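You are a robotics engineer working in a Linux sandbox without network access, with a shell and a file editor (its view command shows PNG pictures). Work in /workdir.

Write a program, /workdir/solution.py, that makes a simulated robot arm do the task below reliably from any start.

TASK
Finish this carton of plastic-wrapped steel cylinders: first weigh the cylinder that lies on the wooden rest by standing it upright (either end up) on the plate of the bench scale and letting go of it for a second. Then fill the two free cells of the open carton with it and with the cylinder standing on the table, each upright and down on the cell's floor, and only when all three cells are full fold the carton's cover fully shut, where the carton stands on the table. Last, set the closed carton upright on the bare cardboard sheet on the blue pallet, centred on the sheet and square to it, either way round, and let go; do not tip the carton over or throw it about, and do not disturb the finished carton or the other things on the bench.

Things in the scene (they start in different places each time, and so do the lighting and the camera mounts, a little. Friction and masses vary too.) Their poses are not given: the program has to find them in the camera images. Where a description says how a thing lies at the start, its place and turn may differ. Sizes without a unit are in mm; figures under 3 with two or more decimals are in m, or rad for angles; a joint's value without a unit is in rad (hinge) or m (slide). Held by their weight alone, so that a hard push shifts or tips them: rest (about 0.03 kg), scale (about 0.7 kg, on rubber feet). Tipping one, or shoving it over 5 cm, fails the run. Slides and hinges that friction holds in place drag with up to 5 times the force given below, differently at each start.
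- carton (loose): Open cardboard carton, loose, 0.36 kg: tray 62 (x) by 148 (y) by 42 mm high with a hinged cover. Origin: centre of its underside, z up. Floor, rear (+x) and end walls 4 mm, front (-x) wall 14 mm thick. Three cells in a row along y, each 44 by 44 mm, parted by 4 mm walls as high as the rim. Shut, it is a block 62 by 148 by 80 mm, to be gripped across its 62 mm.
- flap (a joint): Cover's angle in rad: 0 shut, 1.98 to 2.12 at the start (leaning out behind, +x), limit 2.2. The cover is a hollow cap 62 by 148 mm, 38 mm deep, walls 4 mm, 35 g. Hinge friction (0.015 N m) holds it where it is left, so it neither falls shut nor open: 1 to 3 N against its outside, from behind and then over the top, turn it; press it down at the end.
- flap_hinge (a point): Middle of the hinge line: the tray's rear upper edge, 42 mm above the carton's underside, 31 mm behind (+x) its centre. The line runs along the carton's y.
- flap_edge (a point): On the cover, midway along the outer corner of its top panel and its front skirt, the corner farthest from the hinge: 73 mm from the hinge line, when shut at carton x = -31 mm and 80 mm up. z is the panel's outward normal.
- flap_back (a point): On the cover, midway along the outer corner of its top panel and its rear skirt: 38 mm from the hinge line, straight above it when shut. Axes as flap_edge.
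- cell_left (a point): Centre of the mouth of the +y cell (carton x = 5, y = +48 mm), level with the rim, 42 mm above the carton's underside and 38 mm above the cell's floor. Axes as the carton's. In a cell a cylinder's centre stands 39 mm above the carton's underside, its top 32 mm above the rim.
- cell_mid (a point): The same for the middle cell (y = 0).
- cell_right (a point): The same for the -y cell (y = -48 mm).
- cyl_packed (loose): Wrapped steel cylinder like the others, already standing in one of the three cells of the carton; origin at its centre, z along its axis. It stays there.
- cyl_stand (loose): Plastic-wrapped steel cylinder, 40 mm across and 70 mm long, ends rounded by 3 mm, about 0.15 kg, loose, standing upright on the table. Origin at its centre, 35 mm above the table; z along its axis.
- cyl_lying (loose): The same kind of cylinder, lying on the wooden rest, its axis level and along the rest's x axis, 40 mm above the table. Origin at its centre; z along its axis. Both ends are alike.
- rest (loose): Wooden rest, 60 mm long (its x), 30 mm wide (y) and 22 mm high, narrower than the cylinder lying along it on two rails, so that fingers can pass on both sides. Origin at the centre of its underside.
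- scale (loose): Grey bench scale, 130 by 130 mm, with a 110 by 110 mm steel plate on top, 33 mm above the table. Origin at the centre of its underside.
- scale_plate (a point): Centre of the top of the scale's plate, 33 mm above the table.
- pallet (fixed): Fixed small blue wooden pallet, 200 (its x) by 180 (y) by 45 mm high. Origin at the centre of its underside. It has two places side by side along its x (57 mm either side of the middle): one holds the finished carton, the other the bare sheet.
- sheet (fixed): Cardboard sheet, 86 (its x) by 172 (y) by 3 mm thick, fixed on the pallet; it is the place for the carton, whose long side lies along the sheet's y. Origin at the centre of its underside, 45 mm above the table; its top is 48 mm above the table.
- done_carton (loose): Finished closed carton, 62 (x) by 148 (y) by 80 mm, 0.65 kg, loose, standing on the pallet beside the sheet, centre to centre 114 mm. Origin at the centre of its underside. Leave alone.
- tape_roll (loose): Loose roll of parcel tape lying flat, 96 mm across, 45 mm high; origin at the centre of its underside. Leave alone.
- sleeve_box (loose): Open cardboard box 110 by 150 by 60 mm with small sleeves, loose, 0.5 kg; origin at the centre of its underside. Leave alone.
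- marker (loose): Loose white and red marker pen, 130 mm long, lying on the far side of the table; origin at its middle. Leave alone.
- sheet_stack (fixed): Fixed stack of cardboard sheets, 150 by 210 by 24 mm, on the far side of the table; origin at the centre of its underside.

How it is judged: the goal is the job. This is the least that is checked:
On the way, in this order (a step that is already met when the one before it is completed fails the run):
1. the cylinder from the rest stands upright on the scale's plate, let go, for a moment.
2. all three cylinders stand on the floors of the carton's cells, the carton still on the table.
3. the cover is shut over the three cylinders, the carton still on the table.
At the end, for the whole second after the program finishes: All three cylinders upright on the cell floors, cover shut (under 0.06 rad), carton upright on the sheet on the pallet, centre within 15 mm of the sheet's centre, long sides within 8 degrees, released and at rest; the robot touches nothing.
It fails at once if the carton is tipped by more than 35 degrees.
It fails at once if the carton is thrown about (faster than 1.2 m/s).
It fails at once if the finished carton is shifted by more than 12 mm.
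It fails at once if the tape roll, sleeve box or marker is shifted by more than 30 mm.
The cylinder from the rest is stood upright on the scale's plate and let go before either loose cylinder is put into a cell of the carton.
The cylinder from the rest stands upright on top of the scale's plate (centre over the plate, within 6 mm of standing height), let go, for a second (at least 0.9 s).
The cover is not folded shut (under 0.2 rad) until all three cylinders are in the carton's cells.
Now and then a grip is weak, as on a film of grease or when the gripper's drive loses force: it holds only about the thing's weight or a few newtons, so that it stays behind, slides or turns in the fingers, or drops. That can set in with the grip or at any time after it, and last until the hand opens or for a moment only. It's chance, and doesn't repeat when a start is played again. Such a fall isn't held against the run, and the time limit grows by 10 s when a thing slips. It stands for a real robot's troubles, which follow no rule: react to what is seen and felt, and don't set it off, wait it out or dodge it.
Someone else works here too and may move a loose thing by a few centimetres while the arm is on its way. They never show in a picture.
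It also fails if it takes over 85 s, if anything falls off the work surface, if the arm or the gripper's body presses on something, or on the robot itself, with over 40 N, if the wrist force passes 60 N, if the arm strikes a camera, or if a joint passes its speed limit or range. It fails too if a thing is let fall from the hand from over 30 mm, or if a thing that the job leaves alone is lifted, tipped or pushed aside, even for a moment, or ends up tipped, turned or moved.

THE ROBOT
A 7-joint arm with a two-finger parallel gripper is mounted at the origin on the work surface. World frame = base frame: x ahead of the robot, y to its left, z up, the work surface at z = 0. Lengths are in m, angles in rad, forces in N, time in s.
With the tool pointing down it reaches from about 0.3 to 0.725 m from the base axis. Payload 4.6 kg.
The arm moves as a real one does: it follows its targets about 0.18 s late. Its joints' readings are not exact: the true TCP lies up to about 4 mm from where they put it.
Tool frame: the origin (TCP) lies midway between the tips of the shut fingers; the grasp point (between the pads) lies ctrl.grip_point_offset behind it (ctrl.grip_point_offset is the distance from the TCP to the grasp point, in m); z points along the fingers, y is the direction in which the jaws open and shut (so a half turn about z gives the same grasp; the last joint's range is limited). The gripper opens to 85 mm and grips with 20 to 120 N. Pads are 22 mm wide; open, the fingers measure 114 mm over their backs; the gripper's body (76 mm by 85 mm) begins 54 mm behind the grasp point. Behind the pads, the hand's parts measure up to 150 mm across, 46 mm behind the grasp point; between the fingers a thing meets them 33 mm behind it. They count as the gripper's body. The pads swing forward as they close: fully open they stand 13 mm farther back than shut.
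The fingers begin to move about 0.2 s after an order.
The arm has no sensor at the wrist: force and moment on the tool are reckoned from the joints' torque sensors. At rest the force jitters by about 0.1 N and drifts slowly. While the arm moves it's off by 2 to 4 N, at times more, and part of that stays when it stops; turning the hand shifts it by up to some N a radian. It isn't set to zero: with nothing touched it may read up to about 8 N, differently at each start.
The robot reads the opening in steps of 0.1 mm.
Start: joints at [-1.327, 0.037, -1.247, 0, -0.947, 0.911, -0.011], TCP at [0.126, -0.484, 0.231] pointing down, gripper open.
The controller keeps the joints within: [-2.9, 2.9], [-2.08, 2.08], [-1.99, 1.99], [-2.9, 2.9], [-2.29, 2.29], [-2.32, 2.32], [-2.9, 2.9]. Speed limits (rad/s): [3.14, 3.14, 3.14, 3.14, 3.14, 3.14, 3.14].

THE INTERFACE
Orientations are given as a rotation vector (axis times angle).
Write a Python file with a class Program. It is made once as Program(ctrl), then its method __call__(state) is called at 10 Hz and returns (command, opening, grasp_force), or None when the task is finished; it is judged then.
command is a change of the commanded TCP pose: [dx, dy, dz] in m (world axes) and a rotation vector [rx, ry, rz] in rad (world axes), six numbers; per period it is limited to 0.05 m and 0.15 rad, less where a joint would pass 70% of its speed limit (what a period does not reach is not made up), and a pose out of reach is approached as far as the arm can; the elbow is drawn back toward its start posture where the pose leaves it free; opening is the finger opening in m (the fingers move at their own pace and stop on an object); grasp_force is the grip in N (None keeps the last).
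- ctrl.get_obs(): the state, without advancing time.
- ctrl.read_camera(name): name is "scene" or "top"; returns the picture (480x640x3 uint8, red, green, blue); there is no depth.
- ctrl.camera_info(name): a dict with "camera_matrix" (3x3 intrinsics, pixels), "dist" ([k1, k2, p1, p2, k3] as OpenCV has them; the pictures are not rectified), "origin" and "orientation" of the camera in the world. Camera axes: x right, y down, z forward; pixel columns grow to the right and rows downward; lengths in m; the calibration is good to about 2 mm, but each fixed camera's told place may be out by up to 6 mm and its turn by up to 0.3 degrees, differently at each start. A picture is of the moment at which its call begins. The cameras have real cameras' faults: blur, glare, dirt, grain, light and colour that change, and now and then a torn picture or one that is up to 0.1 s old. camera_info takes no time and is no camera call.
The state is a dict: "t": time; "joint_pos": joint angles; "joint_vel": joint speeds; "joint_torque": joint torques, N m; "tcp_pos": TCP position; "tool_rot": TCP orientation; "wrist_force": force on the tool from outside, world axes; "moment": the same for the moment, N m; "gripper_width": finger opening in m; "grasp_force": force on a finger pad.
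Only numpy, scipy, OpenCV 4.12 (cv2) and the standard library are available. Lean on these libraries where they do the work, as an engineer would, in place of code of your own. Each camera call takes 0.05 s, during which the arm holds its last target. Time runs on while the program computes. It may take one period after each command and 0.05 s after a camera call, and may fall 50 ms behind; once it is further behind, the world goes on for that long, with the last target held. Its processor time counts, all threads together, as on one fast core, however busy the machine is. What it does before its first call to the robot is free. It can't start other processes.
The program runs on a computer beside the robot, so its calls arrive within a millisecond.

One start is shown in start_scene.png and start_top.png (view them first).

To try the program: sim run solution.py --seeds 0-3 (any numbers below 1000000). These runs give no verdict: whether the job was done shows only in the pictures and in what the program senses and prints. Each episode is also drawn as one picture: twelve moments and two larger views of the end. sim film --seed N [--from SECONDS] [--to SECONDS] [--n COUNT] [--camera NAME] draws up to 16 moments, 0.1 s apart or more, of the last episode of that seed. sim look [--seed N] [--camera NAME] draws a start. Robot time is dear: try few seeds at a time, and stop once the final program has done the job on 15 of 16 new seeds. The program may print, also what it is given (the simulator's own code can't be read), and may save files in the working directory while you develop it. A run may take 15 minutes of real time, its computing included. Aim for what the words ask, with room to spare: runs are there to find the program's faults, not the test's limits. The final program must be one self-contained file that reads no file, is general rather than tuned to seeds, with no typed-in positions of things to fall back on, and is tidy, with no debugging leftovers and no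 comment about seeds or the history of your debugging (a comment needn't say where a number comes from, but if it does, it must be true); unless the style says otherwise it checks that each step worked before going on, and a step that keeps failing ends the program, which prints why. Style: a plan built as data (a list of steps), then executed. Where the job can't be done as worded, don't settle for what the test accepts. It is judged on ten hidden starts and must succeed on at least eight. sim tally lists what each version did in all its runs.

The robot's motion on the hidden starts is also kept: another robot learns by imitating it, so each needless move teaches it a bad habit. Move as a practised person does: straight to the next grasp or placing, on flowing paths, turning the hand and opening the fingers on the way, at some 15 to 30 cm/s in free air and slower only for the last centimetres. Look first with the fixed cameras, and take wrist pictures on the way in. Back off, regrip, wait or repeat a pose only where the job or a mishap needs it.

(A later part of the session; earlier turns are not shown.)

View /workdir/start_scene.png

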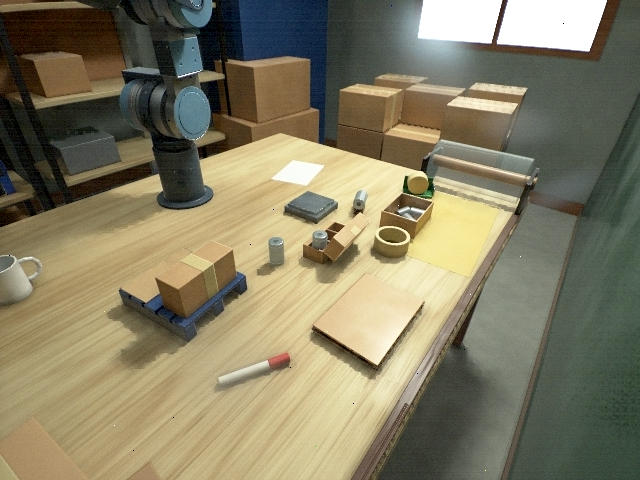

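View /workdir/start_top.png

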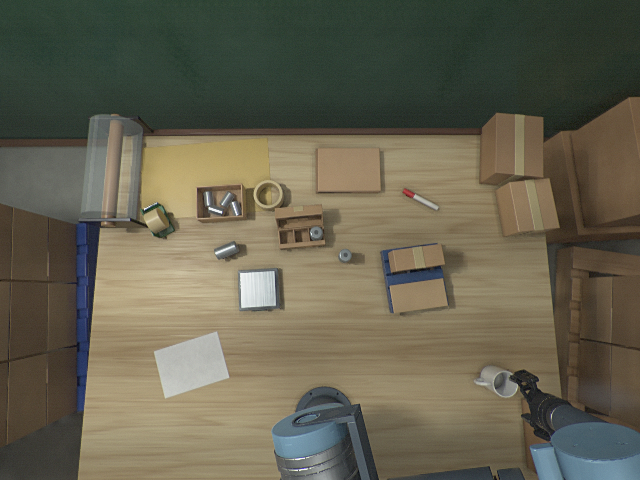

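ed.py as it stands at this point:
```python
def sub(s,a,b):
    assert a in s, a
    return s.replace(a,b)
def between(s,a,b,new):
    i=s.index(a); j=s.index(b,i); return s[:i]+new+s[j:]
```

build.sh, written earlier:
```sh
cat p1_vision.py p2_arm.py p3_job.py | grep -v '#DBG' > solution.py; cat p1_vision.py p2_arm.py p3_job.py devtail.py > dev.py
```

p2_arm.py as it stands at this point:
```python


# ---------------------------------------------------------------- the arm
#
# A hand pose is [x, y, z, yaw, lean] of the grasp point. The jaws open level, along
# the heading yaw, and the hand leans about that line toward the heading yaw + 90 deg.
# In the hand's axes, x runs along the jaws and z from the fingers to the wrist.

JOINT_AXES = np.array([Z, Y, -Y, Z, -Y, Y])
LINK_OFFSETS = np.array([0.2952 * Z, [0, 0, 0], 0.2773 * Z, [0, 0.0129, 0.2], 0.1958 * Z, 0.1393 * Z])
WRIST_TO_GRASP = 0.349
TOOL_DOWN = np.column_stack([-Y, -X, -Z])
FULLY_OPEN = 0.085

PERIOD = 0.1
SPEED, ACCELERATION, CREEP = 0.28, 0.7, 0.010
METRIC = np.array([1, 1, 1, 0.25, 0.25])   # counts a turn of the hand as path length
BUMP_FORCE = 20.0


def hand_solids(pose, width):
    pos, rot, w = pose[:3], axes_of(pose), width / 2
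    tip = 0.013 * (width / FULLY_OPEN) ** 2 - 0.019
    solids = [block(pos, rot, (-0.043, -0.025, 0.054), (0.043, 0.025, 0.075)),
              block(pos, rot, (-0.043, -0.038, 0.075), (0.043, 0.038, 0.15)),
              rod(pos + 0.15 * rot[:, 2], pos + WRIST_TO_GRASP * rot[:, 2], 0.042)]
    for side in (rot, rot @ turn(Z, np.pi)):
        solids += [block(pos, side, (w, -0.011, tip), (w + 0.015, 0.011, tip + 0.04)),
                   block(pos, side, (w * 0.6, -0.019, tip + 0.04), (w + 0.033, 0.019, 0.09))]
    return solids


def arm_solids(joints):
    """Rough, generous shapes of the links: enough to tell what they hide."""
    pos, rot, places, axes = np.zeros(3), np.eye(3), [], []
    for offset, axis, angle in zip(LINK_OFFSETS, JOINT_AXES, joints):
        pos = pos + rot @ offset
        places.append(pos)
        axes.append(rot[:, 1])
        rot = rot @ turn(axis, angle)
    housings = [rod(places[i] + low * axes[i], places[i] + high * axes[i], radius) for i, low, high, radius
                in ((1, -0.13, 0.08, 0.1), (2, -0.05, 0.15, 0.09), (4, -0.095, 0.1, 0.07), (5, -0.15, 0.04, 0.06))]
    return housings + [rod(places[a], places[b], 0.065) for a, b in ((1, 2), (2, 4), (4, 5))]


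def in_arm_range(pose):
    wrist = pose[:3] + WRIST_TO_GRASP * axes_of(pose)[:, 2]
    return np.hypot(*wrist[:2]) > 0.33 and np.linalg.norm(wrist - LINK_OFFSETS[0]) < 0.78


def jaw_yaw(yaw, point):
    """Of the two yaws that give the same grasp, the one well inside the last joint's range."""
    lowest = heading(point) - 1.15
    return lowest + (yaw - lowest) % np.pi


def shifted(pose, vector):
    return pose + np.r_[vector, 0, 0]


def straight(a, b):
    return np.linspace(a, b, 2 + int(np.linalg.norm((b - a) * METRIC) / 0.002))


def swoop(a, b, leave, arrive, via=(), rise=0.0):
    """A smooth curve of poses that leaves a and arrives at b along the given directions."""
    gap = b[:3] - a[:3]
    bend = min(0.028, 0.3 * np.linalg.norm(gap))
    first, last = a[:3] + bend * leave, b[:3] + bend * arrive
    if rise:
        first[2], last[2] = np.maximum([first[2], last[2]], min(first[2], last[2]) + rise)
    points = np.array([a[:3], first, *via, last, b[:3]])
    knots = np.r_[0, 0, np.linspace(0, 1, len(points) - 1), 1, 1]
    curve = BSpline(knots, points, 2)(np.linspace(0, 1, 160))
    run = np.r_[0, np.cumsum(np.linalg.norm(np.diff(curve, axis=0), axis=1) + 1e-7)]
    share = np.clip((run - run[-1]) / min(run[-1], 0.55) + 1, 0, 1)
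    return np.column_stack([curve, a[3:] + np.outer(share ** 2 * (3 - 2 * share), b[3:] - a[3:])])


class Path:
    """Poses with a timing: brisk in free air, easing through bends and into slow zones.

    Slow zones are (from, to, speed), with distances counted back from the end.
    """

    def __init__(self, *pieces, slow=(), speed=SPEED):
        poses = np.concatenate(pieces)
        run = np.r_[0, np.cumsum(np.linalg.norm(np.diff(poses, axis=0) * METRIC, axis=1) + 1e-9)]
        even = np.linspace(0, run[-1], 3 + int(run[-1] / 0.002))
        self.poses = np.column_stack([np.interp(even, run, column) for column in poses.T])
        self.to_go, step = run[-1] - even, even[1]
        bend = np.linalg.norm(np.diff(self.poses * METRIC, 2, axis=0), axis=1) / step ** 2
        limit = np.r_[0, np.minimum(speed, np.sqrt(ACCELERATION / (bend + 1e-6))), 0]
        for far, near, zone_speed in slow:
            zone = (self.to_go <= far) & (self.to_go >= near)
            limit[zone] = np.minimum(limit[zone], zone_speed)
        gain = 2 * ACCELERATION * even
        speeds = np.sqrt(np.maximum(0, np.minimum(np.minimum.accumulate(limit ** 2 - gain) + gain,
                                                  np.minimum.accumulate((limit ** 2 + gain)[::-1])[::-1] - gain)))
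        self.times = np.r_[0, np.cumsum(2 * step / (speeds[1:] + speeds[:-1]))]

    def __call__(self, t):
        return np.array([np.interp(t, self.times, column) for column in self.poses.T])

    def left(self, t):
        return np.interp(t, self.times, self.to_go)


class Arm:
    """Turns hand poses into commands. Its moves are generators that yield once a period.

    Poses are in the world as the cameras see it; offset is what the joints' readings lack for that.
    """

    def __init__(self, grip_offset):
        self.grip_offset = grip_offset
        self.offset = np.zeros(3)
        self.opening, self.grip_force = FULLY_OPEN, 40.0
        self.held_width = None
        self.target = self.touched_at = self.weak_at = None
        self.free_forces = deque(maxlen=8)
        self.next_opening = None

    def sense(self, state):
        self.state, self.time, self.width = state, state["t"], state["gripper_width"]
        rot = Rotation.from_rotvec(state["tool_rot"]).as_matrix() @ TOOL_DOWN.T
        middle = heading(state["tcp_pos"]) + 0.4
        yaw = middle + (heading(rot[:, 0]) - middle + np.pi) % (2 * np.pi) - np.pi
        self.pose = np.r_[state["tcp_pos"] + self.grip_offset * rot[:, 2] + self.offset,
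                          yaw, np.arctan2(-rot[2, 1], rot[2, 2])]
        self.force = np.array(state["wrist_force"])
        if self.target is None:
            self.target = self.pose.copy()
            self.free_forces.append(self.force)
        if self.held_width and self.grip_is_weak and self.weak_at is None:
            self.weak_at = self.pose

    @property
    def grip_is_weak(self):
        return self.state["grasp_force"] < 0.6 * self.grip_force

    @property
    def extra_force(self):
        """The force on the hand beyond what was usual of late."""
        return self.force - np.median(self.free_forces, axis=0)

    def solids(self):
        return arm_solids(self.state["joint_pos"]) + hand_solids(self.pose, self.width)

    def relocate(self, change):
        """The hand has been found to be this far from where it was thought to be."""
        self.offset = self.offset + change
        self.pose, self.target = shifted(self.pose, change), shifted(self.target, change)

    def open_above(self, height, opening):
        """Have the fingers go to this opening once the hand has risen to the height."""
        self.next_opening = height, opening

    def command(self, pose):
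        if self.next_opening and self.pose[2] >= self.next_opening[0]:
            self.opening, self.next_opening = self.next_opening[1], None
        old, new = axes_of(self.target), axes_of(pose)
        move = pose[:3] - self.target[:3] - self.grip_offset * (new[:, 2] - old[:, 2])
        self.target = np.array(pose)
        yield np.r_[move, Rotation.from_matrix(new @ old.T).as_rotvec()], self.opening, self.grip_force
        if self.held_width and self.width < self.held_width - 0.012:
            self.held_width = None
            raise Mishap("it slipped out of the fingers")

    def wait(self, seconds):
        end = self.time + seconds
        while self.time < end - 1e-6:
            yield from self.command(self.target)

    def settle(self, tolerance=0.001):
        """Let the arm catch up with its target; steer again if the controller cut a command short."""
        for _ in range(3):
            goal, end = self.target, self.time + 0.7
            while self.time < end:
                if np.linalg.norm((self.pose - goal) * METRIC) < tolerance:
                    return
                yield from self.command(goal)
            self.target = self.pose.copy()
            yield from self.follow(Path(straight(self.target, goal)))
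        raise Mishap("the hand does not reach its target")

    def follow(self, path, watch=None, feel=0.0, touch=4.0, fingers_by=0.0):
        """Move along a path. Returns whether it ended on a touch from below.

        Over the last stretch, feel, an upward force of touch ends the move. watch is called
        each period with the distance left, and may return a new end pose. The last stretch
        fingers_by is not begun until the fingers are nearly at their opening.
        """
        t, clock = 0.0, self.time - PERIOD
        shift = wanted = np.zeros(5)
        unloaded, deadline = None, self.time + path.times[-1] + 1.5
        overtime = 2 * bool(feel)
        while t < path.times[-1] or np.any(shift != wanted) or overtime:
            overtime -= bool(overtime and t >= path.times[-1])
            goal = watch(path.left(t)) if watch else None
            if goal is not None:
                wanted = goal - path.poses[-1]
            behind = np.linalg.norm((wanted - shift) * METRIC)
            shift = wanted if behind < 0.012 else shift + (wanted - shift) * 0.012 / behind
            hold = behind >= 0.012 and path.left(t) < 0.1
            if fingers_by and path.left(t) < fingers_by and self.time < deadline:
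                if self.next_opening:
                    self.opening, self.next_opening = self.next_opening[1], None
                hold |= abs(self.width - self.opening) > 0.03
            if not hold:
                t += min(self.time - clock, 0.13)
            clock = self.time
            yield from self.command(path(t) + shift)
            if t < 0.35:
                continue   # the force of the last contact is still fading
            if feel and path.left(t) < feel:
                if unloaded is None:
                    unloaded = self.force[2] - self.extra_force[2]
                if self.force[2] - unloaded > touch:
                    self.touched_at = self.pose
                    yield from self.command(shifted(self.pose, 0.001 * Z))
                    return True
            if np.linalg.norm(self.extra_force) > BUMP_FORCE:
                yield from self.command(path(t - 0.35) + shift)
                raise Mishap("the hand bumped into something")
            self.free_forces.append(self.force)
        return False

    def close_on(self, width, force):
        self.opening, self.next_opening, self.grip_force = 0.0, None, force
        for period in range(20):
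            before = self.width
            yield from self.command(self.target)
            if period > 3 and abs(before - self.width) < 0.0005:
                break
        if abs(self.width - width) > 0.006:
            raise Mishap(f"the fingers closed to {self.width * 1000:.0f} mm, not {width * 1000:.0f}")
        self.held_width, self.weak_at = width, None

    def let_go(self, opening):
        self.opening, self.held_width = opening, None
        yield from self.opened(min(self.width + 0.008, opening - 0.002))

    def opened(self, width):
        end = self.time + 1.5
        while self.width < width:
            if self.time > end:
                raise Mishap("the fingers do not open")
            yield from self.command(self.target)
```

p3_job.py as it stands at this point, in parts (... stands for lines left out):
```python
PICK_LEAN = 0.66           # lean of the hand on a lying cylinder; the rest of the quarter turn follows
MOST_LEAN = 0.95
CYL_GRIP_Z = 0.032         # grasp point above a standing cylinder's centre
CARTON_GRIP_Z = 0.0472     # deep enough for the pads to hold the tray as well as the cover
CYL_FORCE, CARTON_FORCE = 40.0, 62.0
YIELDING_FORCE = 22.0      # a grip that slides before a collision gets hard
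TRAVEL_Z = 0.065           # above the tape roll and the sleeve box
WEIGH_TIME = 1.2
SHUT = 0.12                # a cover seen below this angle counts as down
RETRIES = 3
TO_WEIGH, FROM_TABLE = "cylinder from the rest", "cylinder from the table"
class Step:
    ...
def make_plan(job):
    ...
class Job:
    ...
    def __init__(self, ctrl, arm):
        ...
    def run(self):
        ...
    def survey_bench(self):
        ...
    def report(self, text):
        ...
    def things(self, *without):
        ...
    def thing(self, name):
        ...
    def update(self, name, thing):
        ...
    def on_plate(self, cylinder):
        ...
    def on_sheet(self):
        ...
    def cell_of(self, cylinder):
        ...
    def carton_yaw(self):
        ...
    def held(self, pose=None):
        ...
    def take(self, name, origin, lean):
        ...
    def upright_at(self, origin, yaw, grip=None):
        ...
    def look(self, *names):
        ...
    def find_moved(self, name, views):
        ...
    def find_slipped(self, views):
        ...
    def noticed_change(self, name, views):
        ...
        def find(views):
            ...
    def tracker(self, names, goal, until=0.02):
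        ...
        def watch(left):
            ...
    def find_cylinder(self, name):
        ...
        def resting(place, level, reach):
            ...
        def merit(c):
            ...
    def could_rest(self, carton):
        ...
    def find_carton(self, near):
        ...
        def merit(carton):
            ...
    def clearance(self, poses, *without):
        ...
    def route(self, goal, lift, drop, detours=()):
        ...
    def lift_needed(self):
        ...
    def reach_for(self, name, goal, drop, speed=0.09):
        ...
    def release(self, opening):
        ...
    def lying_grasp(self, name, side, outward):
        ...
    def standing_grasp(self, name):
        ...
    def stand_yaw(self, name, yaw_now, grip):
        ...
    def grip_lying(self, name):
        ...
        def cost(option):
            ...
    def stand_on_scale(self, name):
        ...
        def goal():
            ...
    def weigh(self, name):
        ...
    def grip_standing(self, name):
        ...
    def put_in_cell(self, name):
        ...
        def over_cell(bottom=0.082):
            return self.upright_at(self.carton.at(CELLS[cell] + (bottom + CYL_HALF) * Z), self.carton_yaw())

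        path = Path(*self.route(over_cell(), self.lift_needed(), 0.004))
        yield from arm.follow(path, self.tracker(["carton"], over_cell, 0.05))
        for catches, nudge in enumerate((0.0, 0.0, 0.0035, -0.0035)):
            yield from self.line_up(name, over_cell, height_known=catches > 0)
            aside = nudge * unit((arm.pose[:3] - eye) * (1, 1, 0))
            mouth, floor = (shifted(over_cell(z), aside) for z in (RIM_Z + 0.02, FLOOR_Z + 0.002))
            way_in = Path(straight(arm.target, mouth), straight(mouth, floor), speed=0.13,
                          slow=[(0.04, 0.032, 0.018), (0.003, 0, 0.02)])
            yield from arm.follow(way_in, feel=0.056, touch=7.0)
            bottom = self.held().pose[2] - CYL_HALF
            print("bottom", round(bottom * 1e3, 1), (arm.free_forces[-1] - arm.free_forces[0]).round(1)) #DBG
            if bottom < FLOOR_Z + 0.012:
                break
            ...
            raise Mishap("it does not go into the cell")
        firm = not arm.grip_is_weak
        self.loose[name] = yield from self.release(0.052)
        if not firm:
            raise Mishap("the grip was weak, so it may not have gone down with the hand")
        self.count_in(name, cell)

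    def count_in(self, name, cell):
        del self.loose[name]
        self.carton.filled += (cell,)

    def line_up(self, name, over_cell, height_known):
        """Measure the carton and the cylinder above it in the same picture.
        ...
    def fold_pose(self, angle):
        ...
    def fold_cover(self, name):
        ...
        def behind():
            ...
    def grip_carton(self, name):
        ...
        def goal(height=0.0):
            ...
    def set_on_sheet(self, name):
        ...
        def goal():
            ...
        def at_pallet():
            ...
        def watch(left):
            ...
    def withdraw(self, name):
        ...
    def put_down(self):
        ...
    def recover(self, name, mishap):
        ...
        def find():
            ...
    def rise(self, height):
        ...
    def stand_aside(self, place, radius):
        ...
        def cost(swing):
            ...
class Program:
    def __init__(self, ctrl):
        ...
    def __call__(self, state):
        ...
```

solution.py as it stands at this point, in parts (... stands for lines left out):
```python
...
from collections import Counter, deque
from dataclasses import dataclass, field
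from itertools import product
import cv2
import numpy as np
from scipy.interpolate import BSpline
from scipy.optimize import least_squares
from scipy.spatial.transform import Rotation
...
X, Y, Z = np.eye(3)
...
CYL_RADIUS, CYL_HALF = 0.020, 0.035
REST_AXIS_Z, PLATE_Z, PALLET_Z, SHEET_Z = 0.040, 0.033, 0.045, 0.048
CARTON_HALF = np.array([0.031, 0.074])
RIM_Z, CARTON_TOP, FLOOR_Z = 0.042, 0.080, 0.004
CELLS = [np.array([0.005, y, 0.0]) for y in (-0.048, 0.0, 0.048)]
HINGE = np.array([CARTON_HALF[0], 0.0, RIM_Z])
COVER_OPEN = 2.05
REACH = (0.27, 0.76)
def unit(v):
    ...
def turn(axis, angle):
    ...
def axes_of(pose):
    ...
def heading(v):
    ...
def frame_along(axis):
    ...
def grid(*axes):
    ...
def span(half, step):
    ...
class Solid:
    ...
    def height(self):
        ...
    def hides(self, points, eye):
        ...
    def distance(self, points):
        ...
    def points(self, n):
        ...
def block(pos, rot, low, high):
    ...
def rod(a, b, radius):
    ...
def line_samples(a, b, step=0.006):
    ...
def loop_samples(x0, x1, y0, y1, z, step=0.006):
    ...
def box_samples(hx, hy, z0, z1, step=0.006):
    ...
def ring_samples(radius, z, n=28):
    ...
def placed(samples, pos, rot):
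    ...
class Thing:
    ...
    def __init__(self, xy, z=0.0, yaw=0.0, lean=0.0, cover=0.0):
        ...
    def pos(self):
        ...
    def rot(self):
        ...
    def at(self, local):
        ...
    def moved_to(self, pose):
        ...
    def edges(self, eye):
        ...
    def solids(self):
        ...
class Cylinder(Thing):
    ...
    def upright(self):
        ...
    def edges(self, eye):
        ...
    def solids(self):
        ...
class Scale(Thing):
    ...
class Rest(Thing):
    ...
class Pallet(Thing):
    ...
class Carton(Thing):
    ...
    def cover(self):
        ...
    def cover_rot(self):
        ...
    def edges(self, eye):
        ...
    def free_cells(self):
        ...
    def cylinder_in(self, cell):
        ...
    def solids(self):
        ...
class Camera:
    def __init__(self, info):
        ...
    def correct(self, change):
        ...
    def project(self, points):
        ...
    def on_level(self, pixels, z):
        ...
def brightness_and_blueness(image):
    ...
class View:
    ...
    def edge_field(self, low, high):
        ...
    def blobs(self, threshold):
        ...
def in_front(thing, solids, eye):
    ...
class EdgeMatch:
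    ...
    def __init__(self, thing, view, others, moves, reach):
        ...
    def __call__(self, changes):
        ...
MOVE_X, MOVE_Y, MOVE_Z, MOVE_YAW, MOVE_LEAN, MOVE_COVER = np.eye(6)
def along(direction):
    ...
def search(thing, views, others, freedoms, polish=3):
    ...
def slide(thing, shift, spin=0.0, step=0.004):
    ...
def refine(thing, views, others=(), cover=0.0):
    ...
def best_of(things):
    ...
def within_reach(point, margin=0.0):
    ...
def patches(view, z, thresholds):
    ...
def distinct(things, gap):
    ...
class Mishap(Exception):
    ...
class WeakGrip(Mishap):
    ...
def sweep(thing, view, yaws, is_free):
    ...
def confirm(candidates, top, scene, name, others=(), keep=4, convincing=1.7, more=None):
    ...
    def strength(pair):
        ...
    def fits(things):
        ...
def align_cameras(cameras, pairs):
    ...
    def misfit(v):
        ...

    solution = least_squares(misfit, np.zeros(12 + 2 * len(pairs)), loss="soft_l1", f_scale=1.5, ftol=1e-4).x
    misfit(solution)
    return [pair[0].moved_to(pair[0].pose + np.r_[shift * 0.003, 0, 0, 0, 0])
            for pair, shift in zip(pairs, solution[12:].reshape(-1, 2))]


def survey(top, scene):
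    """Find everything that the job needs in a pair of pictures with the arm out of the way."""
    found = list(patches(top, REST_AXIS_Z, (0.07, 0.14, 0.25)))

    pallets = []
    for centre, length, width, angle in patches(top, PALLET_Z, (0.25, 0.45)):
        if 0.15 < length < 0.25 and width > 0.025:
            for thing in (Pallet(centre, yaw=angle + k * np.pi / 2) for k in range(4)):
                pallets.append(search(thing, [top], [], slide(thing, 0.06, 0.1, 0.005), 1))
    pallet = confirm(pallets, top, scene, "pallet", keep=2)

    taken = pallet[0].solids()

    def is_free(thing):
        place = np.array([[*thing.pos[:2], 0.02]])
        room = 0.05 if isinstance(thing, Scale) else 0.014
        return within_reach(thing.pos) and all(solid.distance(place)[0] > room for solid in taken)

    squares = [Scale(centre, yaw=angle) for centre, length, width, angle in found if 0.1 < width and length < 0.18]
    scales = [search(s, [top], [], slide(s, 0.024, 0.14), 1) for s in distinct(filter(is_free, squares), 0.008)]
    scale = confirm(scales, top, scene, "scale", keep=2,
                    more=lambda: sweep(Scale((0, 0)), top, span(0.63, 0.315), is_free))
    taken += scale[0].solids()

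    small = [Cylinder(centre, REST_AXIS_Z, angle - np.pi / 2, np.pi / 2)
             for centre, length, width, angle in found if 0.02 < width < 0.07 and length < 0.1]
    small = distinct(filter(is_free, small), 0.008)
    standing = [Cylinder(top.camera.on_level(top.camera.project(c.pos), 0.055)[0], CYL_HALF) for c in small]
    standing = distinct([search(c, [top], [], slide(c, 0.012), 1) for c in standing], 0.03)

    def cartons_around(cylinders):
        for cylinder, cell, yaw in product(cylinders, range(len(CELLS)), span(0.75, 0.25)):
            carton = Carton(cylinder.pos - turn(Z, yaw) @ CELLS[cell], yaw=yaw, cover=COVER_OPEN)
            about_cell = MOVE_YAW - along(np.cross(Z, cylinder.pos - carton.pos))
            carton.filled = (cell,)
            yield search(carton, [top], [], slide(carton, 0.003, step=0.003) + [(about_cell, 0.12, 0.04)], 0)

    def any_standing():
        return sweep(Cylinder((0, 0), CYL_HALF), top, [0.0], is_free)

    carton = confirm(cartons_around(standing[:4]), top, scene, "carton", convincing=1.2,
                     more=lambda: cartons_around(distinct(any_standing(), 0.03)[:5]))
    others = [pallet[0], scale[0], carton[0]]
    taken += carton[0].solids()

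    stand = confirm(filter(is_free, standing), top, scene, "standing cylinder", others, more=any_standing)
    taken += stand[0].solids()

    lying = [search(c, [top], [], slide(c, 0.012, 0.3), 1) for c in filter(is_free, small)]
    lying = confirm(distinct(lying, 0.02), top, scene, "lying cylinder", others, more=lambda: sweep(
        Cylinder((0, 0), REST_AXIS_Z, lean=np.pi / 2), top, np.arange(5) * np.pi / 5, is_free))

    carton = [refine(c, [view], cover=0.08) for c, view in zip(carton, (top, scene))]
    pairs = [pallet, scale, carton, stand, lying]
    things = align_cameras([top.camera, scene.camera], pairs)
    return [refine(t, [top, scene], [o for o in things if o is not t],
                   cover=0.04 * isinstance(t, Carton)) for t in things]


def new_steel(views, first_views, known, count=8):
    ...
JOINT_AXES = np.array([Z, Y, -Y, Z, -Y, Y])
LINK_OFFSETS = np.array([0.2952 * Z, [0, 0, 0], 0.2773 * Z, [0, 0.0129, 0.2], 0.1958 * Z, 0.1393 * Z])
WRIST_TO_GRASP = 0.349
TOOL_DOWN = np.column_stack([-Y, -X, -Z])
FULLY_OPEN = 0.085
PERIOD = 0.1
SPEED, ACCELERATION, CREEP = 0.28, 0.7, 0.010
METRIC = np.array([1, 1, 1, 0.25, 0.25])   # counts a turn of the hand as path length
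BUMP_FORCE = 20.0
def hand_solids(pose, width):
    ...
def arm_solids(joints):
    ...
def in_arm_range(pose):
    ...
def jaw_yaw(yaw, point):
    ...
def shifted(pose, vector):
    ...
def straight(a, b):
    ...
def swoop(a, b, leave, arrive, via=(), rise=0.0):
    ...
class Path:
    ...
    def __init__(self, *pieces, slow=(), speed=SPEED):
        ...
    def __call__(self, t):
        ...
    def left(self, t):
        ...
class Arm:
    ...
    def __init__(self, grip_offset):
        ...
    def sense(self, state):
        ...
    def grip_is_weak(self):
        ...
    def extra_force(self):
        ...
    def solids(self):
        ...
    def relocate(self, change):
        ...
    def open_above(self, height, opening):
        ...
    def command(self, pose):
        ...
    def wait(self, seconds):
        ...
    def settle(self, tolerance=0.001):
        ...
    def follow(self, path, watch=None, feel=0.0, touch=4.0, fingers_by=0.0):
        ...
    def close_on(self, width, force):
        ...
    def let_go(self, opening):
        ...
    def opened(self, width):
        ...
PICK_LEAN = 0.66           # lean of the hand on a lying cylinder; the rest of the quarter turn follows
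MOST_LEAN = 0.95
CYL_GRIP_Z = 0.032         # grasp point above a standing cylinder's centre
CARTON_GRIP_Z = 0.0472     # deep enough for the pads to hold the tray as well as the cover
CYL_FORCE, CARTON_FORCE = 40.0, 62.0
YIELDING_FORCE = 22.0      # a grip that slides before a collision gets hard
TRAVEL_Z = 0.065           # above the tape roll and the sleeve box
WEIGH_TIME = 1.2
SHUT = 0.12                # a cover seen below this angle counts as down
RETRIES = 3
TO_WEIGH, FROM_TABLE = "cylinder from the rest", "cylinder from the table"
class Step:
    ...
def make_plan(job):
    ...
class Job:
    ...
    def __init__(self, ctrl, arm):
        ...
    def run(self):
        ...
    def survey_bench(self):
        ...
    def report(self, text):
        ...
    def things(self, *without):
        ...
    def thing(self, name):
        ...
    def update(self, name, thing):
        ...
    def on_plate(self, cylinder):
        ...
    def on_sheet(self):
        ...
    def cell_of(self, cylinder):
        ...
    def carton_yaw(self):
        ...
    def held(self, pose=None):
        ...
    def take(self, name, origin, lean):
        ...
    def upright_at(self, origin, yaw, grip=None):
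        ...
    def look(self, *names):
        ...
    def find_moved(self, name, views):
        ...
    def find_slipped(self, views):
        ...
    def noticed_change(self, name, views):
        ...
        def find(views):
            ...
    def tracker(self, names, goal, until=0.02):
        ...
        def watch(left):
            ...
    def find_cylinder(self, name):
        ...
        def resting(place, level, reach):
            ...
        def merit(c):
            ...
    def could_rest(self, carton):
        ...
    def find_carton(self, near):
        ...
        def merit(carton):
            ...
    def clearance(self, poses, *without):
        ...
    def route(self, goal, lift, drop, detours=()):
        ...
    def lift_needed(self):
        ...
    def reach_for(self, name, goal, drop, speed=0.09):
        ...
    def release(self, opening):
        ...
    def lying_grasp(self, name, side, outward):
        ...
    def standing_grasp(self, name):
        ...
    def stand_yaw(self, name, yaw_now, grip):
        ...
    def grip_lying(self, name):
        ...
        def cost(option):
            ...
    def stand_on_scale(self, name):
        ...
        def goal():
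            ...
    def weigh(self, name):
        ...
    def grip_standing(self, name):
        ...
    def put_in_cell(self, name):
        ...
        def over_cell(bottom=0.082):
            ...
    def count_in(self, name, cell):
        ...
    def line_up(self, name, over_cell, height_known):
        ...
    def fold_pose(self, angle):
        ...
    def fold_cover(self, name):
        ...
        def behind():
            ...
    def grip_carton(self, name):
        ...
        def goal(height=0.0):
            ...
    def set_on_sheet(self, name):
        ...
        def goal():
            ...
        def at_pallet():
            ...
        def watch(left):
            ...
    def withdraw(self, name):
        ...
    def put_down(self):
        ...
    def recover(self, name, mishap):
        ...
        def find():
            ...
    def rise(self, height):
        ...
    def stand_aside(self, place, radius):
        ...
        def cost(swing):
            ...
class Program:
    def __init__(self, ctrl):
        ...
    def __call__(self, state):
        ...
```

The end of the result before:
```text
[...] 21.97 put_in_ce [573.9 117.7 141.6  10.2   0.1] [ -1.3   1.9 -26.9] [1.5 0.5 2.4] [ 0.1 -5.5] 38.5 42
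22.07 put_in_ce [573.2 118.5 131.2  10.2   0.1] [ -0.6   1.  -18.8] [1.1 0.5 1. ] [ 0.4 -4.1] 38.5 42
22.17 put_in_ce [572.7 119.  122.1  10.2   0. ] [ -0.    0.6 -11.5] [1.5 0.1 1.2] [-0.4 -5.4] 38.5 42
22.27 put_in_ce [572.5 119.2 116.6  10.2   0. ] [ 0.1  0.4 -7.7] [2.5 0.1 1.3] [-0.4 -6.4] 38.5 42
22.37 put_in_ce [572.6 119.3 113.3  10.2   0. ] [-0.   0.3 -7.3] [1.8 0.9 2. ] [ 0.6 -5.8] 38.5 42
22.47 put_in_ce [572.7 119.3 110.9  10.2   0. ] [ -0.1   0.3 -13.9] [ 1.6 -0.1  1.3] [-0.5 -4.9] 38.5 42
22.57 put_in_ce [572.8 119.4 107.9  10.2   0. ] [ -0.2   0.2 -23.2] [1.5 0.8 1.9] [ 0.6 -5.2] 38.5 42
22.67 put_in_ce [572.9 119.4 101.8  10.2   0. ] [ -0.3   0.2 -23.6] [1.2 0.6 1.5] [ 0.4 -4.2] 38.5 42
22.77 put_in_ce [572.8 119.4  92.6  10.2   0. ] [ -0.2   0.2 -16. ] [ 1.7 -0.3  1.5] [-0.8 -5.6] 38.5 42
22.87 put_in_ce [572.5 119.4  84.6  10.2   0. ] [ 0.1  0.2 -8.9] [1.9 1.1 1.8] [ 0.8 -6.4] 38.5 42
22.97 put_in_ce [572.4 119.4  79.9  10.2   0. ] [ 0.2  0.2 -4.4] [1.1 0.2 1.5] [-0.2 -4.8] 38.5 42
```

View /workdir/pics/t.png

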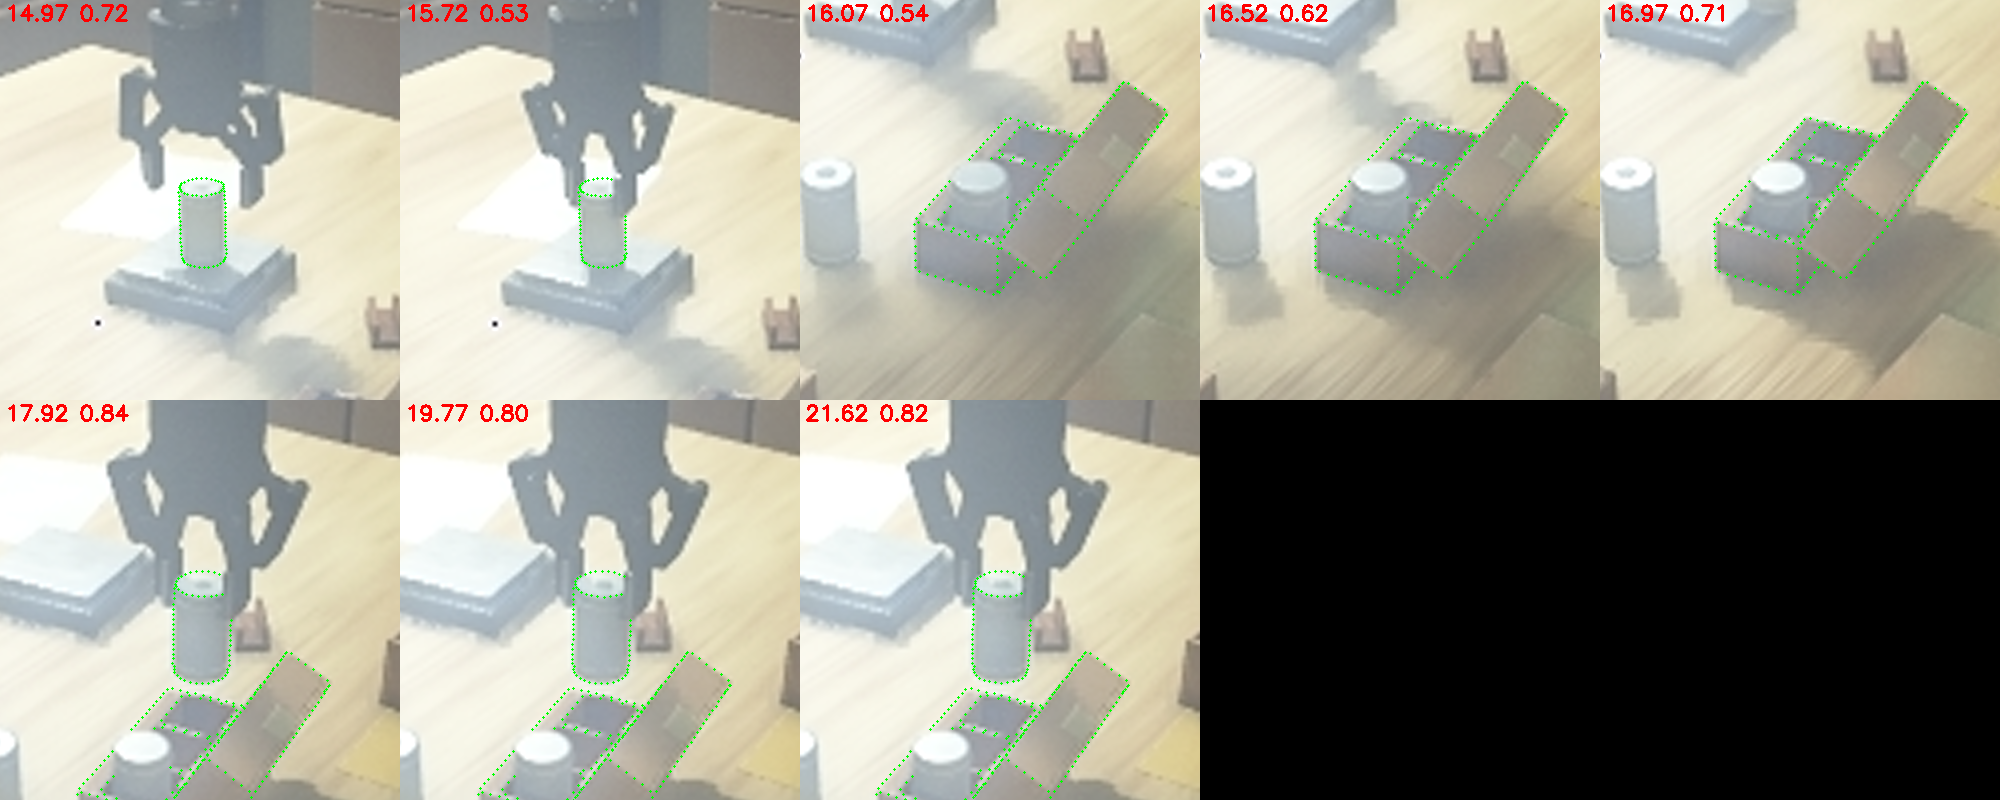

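```bash
cd /workdir && python show.py 380726 s 15.7 16.5 | cut -c1-140; python - <<'E'
from ed import *
s=open('p2_arm.py').read()
s=sub(s,"self.target = self.touched_at = self.weak_at = None","self.target = self.touched_at = self.touch_force = self.weak_at = None")
s=sub(s,"self.touched_at = self.pose\n","self.touched_at, self.touch_force = self.pose, self.extra_force\n")
open('p2_arm.py','w').write(s)
s=open('p3_job.py').read()
s=between(s,"            mouth, floor = (shifted","            if bottom < FLOOR_Z","""            mouth, floor = (shifted(over_cell(z), aside) for z in (RIM_Z + 0.02, FLOOR_Z + 0.002))
            way_in = Path(straight(arm.target, mouth), straight(mouth, floor), speed=0.13,
                          slow=[(0.038, 0.027, 0.018), (0.003, 0, 0.02)])
            if (yield from arm.follow(way_in, feel=0.056, touch=7.0)):
                yield from self.give_way(floor)
            bottom = self.held().pose[2] - CYL_HALF
            print("bottom", round(bottom * 1e3, 1), (arm.free_forces[-1] - arm.free_forces[0]).round(1)) #DBG
""")
s=sub(s,"    def count_in(self","""    def give_way(self, floor):
        \"\"\"If the rim has pushed the cylinder's rounded edge sideways, follow that push and go on down.\"\"\"
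        arm, push = self.arm, self.arm.touch_force * (1, 1, 0)
        depth = arm.target[2] - floor[2]
        print("push", arm.touch_force.round(1), depth.round(4)) #DBG
        if depth > 0.02 and np.linalg.norm(push) > max(1.5, 0.12 * arm.touch_force[2]):
            arm.relocate(-0.0025 * unit(push))
            centred = shifted(floor, depth * Z)
            way_in = Path(straight(arm.target, centred), straight(centred, floor), speed=0.13,
                          slow=[(depth, 0.025, 0.015), (0.003, 0, 0.02)])
            yield from arm.follow(way_in, feel=depth, touch=10.0)

    def count_in(self""")
open('p3_job.py','w').write(s)
E
sh build.sh; (cat dev.py; cat <<'E'
_lu=Job.line_up
def lu(self,name,oc,height_known):
    yield from _lu(self,name,oc,height_known)
    if not height_known: self.arm.relocate(np.array([0.004,0,0]) if name==TO_WEIGH else np.array([0,-0.0045,0]))
Job.line_up=lu
E
) > f1.py; sim run f1.py --seeds 56,20 2>&1 | cut -c1-200
```

```text
15.73 put_in_ce [507.1  25.1 120.5 -19.6   0.1] [  0.2   0.8 -10.8] [-0.2 -1.  -0.4] [-1.2 -0.8] 38.5 40
15.83 put_in_ce [507.1  25.4 115.3 -19.6   0.1] [ 0.2  0.6 -7.4] [ 0.5 -0.4  0.9] [-3.2 -0.3] 38.5 40
15.93 put_in_ce [507.3  25.5 112.2 -19.6   0.1] [ 0.   0.4 -7.2] [ 0.3 -1.2  1.2] [-2.5 -0.5] 38.5 40
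16.03 put_in_ce [507.4  25.6 109.8 -19.6   0. ] [ -0.1   0.3 -14.1] [ 0.2 -1.5  0.5] [-1.1 -0.5] 38.5 40
16.13 put_in_ce [507.7  25.7 107.3 -19.6   0. ] [0. 0. 1.] [-3.9  0.3 27.9] [-1.9  2.6] 38.5 43
16.23 put_in_ce [510.5  25.8 105.8 -19.6  -0.1] [-2.8 -0.1  6. ] [-0.7 -1.4 35.5] [-5.6 -3.1] 38.5 44
16.33 put_in_ce [508.5  25.8 104.9 -19.6  -0. ] [-1.  -0.  17.4] [ 0.2 -0.3 -0.4] [-1.4 -0.5] 38.5 42
16.43 put_in_ce [507.4  25.8 108.2 -19.6   0.1] [-0.   0.1 28.6] [ 0.3 -1.  -2.5] [1.6 0.6] 38.5 42
seed 56: ran (37.65 s, 1.7 s of it while the program computed)
  peaks (forces smoothed over 0.04 s; joint_speed as a share of its limit): {'wrist_N': 34.18, 'joint_speed': 0.49}
  printed:
    key 405684
    slipratio 0.35 0.52 [ 0.006 -0.188]
    hover [ 0.9  0.6 -3.4] 0.84
    bottom 6.6 [ 0.4  1.1 -0.5]
    hover [ 0.3  0.2 -0.5] 0.68
    push [-1.4 -3.6 13.1] 0.0351
    bottom 6.9 [ 1.   0.4 -0.1]
    sheet True 0.0482
    final [-0.6  0.7  0. ] 0.005 -0.015 0.61 0.82
    36.2 s: done
    1.8:grip_lying 7.4:stand_on_scale 12.1:weigh 13.5:rel[ 1.8 -0.2  0. ] 13.5:grip_standing 14.3:put_in_cell 16.5:rel[ 2.  -1.1  0. ] 16.5:rel[4. 0. 0.] 18.6:grip_standing 21.3:rel[-2.7 -0.5  0. ] 21
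seed 20: ran (37.73 s, 1.08 s of it while the program computed)
  peaks (forces smoothed over 0.04 s; joint_speed as a share of its limit): {'wrist_N': 33.98, 'joint_speed': 0.52}; upsets: ['scale was moved 26 mm at 4.0 s']
  printed:
    key 405681
    7.7 s: the scale has been moved
    slipratio 0.55 0.66 [ 0.006 -0.169]
    slipratio 0.28 0.35 [-0.007  1.106]
    slipratio 0.18 0.45 [-0.003  1.144]
    hover [-1.5 -0.9 -2.5] 1.17
    bottom 6.2 [-1.8 -0.4 -1.4]
    hover [0.8 0.6 1.9] 0.94
    push [-2.7 -4.1 14.4] 0.0365
    bottom 6.6 [ 1.   0.2 -0.2]
    sheet True 0.0479
    final [-0.9  0.4  0. ] -0.002 -0.012 0.94 0.83
    36.3 s: done
    1.1:grip_lying 6.6:stand_on_scale 11.1:weigh 12.5:rel[-2.4 -2.3  0. ] 12.5:grip_standing 13.3:rel[ 3.  -0.1  0. ] 13.3:put_in_cell 15.3:rel[-0.6 -2.2  0. ] 15.3:rel[4. 0. 0.] 17.3:grip_standing 20
seed 20 drawn, picture: /workdir/pics/film_119_20.png
seed 56 drawn, picture: /workdir/pics/film_119_56.png
2 run
```

```bash
cd /workdir && sh build.sh; python -m pyflakes solution.py; awk 'length>120{print FILENAME": "FNR": "length}' solution.py; grep -n "def survey(" -B62 -A58 solution.py | sed -n '1,48p;62,125p'; md5sum solution.py; sim run solution.py --seeds 120-123 2>&1 | cut -c1-220
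```

```text
456-    """A step did not work."""
457-
458-
459-class WeakGrip(Mishap):
460-    """The pads have lost their force while the thing can still be put back down."""
461-
462-
463-def sweep(thing, view, yaws, is_free):
464-    """Fits of a thing all along the bluish patches' borders, for when its own patch is broken or merged."""
465-    gap = 1.3 * thing.solids()[0].half.max()
466-    borders = np.concatenate([blob for threshold in (0.07, 0.14) for blob in view.blobs(threshold)])
467-    places = np.unique(np.round(view.camera.on_level(borders, REST_AXIS_Z)[:, :2] / gap), axis=0) * gap
468-    guesses = [thing.moved_to([*place, thing.pose[2], yaw, *thing.pose[4:]]) for place, yaw in product(places, yaws)]
469-    spin = (yaws[1] - yaws[0]) / 3 if len(yaws) > 1 else 0.0
470-    fits = [search(guess, [view], [], slide(guess, 0.65 * gap, spin), 1) for guess in filter(is_free, guesses)]
471-    fits = distinct(filter(is_free, fits), 0.02)[:10]
472-    return list(filter(is_free, [search(fit, [view], [], slide(fit, 0.5 * gap, 2 * spin), 1) for fit in fits]))
473-
474-
475-def confirm(candidates, top, scene, name, others=(), keep=4, convincing=1.7, more=None):
476-    """Of candidates found from above, the one that the scene camera also shows best.
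477-
478-    Returns its fit in each of the two pictures. If none is convincing, more() is asked for others.
479-    """
480-    def strength(pair):
481-        return pair[0].score + pair[1].score
482-
483-    def fits(things):
484-        for thing in things:
485-            above = refine(thing, [top], others)
486-            aside = search(above, [scene], others, slide(above, 0.016))
487-            yield above, refine(aside, [scene], others)
488-
489-    pairs = list(fits(sorted(candidates, key=lambda thing: -thing.score)[:keep]))
490-    if more and max(map(strength, pairs), default=0) < convincing:
491-        pairs += fits(distinct(more(), 0.008)[:10])
492-    if max(map(strength, pairs), default=0) < 1.0:
493-        raise Mishap(f"cannot make out the {name}")
494-    return max(pairs, key=strength)
495-
496-
497-def align_cameras(cameras, pairs):
498-    """Correct both cameras, within their stated errors, until they agree on where things are."""
499-    marks = [[thing.pos + (0 if isinstance(thing, Cylinder) else 0.045) * Z for thing in pair] for pair in pairs]
500-    marks = np.array(marks).transpose(1, 0, 2)
501-    pixels = [camera.project(m) for camera, m in zip(cameras, marks)]
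502-    spread = np.tile(np.repeat([0.003, 0.0025], 3), 2)
503-
517-
518:def survey(top, scene):
519-    """Find everything that the job needs in a pair of pictures with the arm out of the way."""
520-    found = list(patches(top, REST_AXIS_Z, (0.07, 0.14, 0.25)))
521-
522-    pallets = []
523-    for centre, length, width, angle in patches(top, PALLET_Z, (0.25, 0.45)):
524-        if 0.15 < length < 0.25 and width > 0.025:
525-            for thing in (Pallet(centre, yaw=angle + k * np.pi / 2) for k in range(4)):
526-                pallets.append(search(thing, [top], [], slide(thing, 0.06, 0.1, 0.005), 1))
527-    pallet = confirm(pallets, top, scene, "pallet", keep=2)
528-
529-    taken = pallet[0].solids()
530-
531-    def is_free(thing):
532-        place = np.array([[*thing.pos[:2], 0.02]])
533-        room = 0.05 if isinstance(thing, Scale) else 0.014
534-        return within_reach(thing.pos) and all(solid.distance(place)[0] > room for solid in taken)
535-
536-    squares = [Scale(centre, yaw=angle) for centre, length, width, angle in found if 0.1 < width and length < 0.18]
537-    scales = [search(s, [top], [], slide(s, 0.024, 0.14), 1) for s in distinct(filter(is_free, squares), 0.008)]
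538-    scale = confirm(scales, top, scene, "scale", keep=2,
539-                    more=lambda: sweep(Scale((0, 0)), top, span(0.63, 0.315), is_free))
540-    taken += scale[0].solids()
541-
542-    small = [Cylinder(centre, REST_AXIS_Z, angle - np.pi / 2, np.pi / 2)
543-             for centre, length, width, angle in found if 0.02 < width < 0.07 and length < 0.1]
544-    small = distinct(filter(is_free, small), 0.008)
545-    standing = [Cylinder(top.camera.on_level(top.camera.project(c.pos), 0.055)[0], CYL_HALF) for c in small]
546-    standing = distinct([search(c, [top], [], slide(c, 0.012), 1) for c in standing], 0.03)
547-
548-    def cartons_around(cylinders):
549-        for cylinder, cell, yaw in product(cylinders, range(len(CELLS)), span(0.75, 0.25)):
550-            carton = Carton(cylinder.pos - turn(Z, yaw) @ CELLS[cell], yaw=yaw, cover=COVER_OPEN)
551-            about_cell = MOVE_YAW - along(np.cross(Z, cylinder.pos - carton.pos))
552-            carton.filled = (cell,)
553-            yield search(carton, [top], [], slide(carton, 0.003, step=0.003) + [(about_cell, 0.12, 0.04)], 0)
554-
555-    def any_standing():
556-        return sweep(Cylinder((0, 0), CYL_HALF), top, [0.0], is_free)
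557-
558-    carton = confirm(cartons_around(standing[:4]), top, scene, "carton", convincing=1.2,
559-                     more=lambda: cartons_around(distinct(any_standing(), 0.03)[:5]))
560-    others = [pallet[0], scale[0], carton[0]]
561-    taken += carton[0].solids()
562-
563-    stand = confirm(filter(is_free, standing), top, scene, "standing cylinder", others, more=any_standing)
564-    taken += stand[0].solids()
565-
566-    lying = [search(c, [top], [], slide(c, 0.012, 0.3), 1) for c in filter(is_free, small)]
567-    lying = confirm(distinct(lying, 0.02), top, scene, "lying cylinder", others, more=lambda: sweep(
568-        Cylinder((0, 0), REST_AXIS_Z, lean=np.pi / 2), top, np.arange(5) * np.pi / 5, is_free))
569-
570-    carton = [refine(c, [view], cover=0.08) for c, view in zip(carton, (top, scene))]
571-    pairs = [pallet, scale, carton, stand, lying]
572-    things = align_cameras([top.camera, scene.camera], pairs)
573-    return [refine(t, [top, scene], [o for o in things if o is not t],
574-                   cover=0.04 * isinstance(t, Carton)) for t in things]
575-
576-
32e8127b84b7d62fb5a6dc8cc3d69bfb  solution.py
seed 120: ran (37.76 s, 1.56 s of it while the program computed)
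  peaks (forces smoothed over 0.04 s; joint_speed as a share of its limit): {'wrist_N': 27.26, 'joint_speed': 0.44}
  printed:
    36.3 s: done
seed 121: stopped at 48.15 s: the force at the wrist passed 60 N (48.15 s, 4.08 s of it while the program computed)
  peaks (forces smoothed over 0.04 s; joint_speed as a share of its limit): {'wrist_N': 60.66, 'joint_speed': 0.56}; upsets: ['scale was moved 15 mm at 4.7 s']
  printed:
    7.6 s: the scale has been moved
    21.0 s: put_in_cell (cylinder from the table) failed: the grip is weak
    43.3 s: the carton has been moved
    43.3 s: withdraw (carton) failed: it does not stand shut and square on the sheet
seed 122: ran (37.18 s, 1.23 s of it while the program computed)
  peaks (forces smoothed over 0.04 s; joint_speed as a share of its limit): {'wrist_N': 22.24, 'joint_speed': 0.38}; upsets: ['scale was moved 25 mm at 8.2 s']
  printed:
    8.5 s: the scale has been moved
    35.8 s: done
seed 123: ran (39.55 s, 1.7 s of it while the program computed)
  peaks (forces smoothed over 0.04 s; joint_speed as a share of its limit): {'wrist_N': 23.04, 'joint_speed': 0.38}; upsets: ['scale was moved 18 mm at 3.8 s']
  printed:
    7.4 s: the scale has been moved
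    33.5 s: withdraw (carton) failed: it does not stand shut and square on the sheet
    Giving up: cannot find the carton again
seed 120 drawn, picture: /workdir/pics/film_123_120.png
seed 121 drawn, picture: /workdir/pics/film_123_121.png
seed 122 drawn, picture: /workdir/pics/film_123_122.png
seed 123 drawn, picture: /workdir/pics/film_123_123.png
4 run
```

View /workdir/pics/film_123_121.png

View /workdir/pics/film_123_123.png

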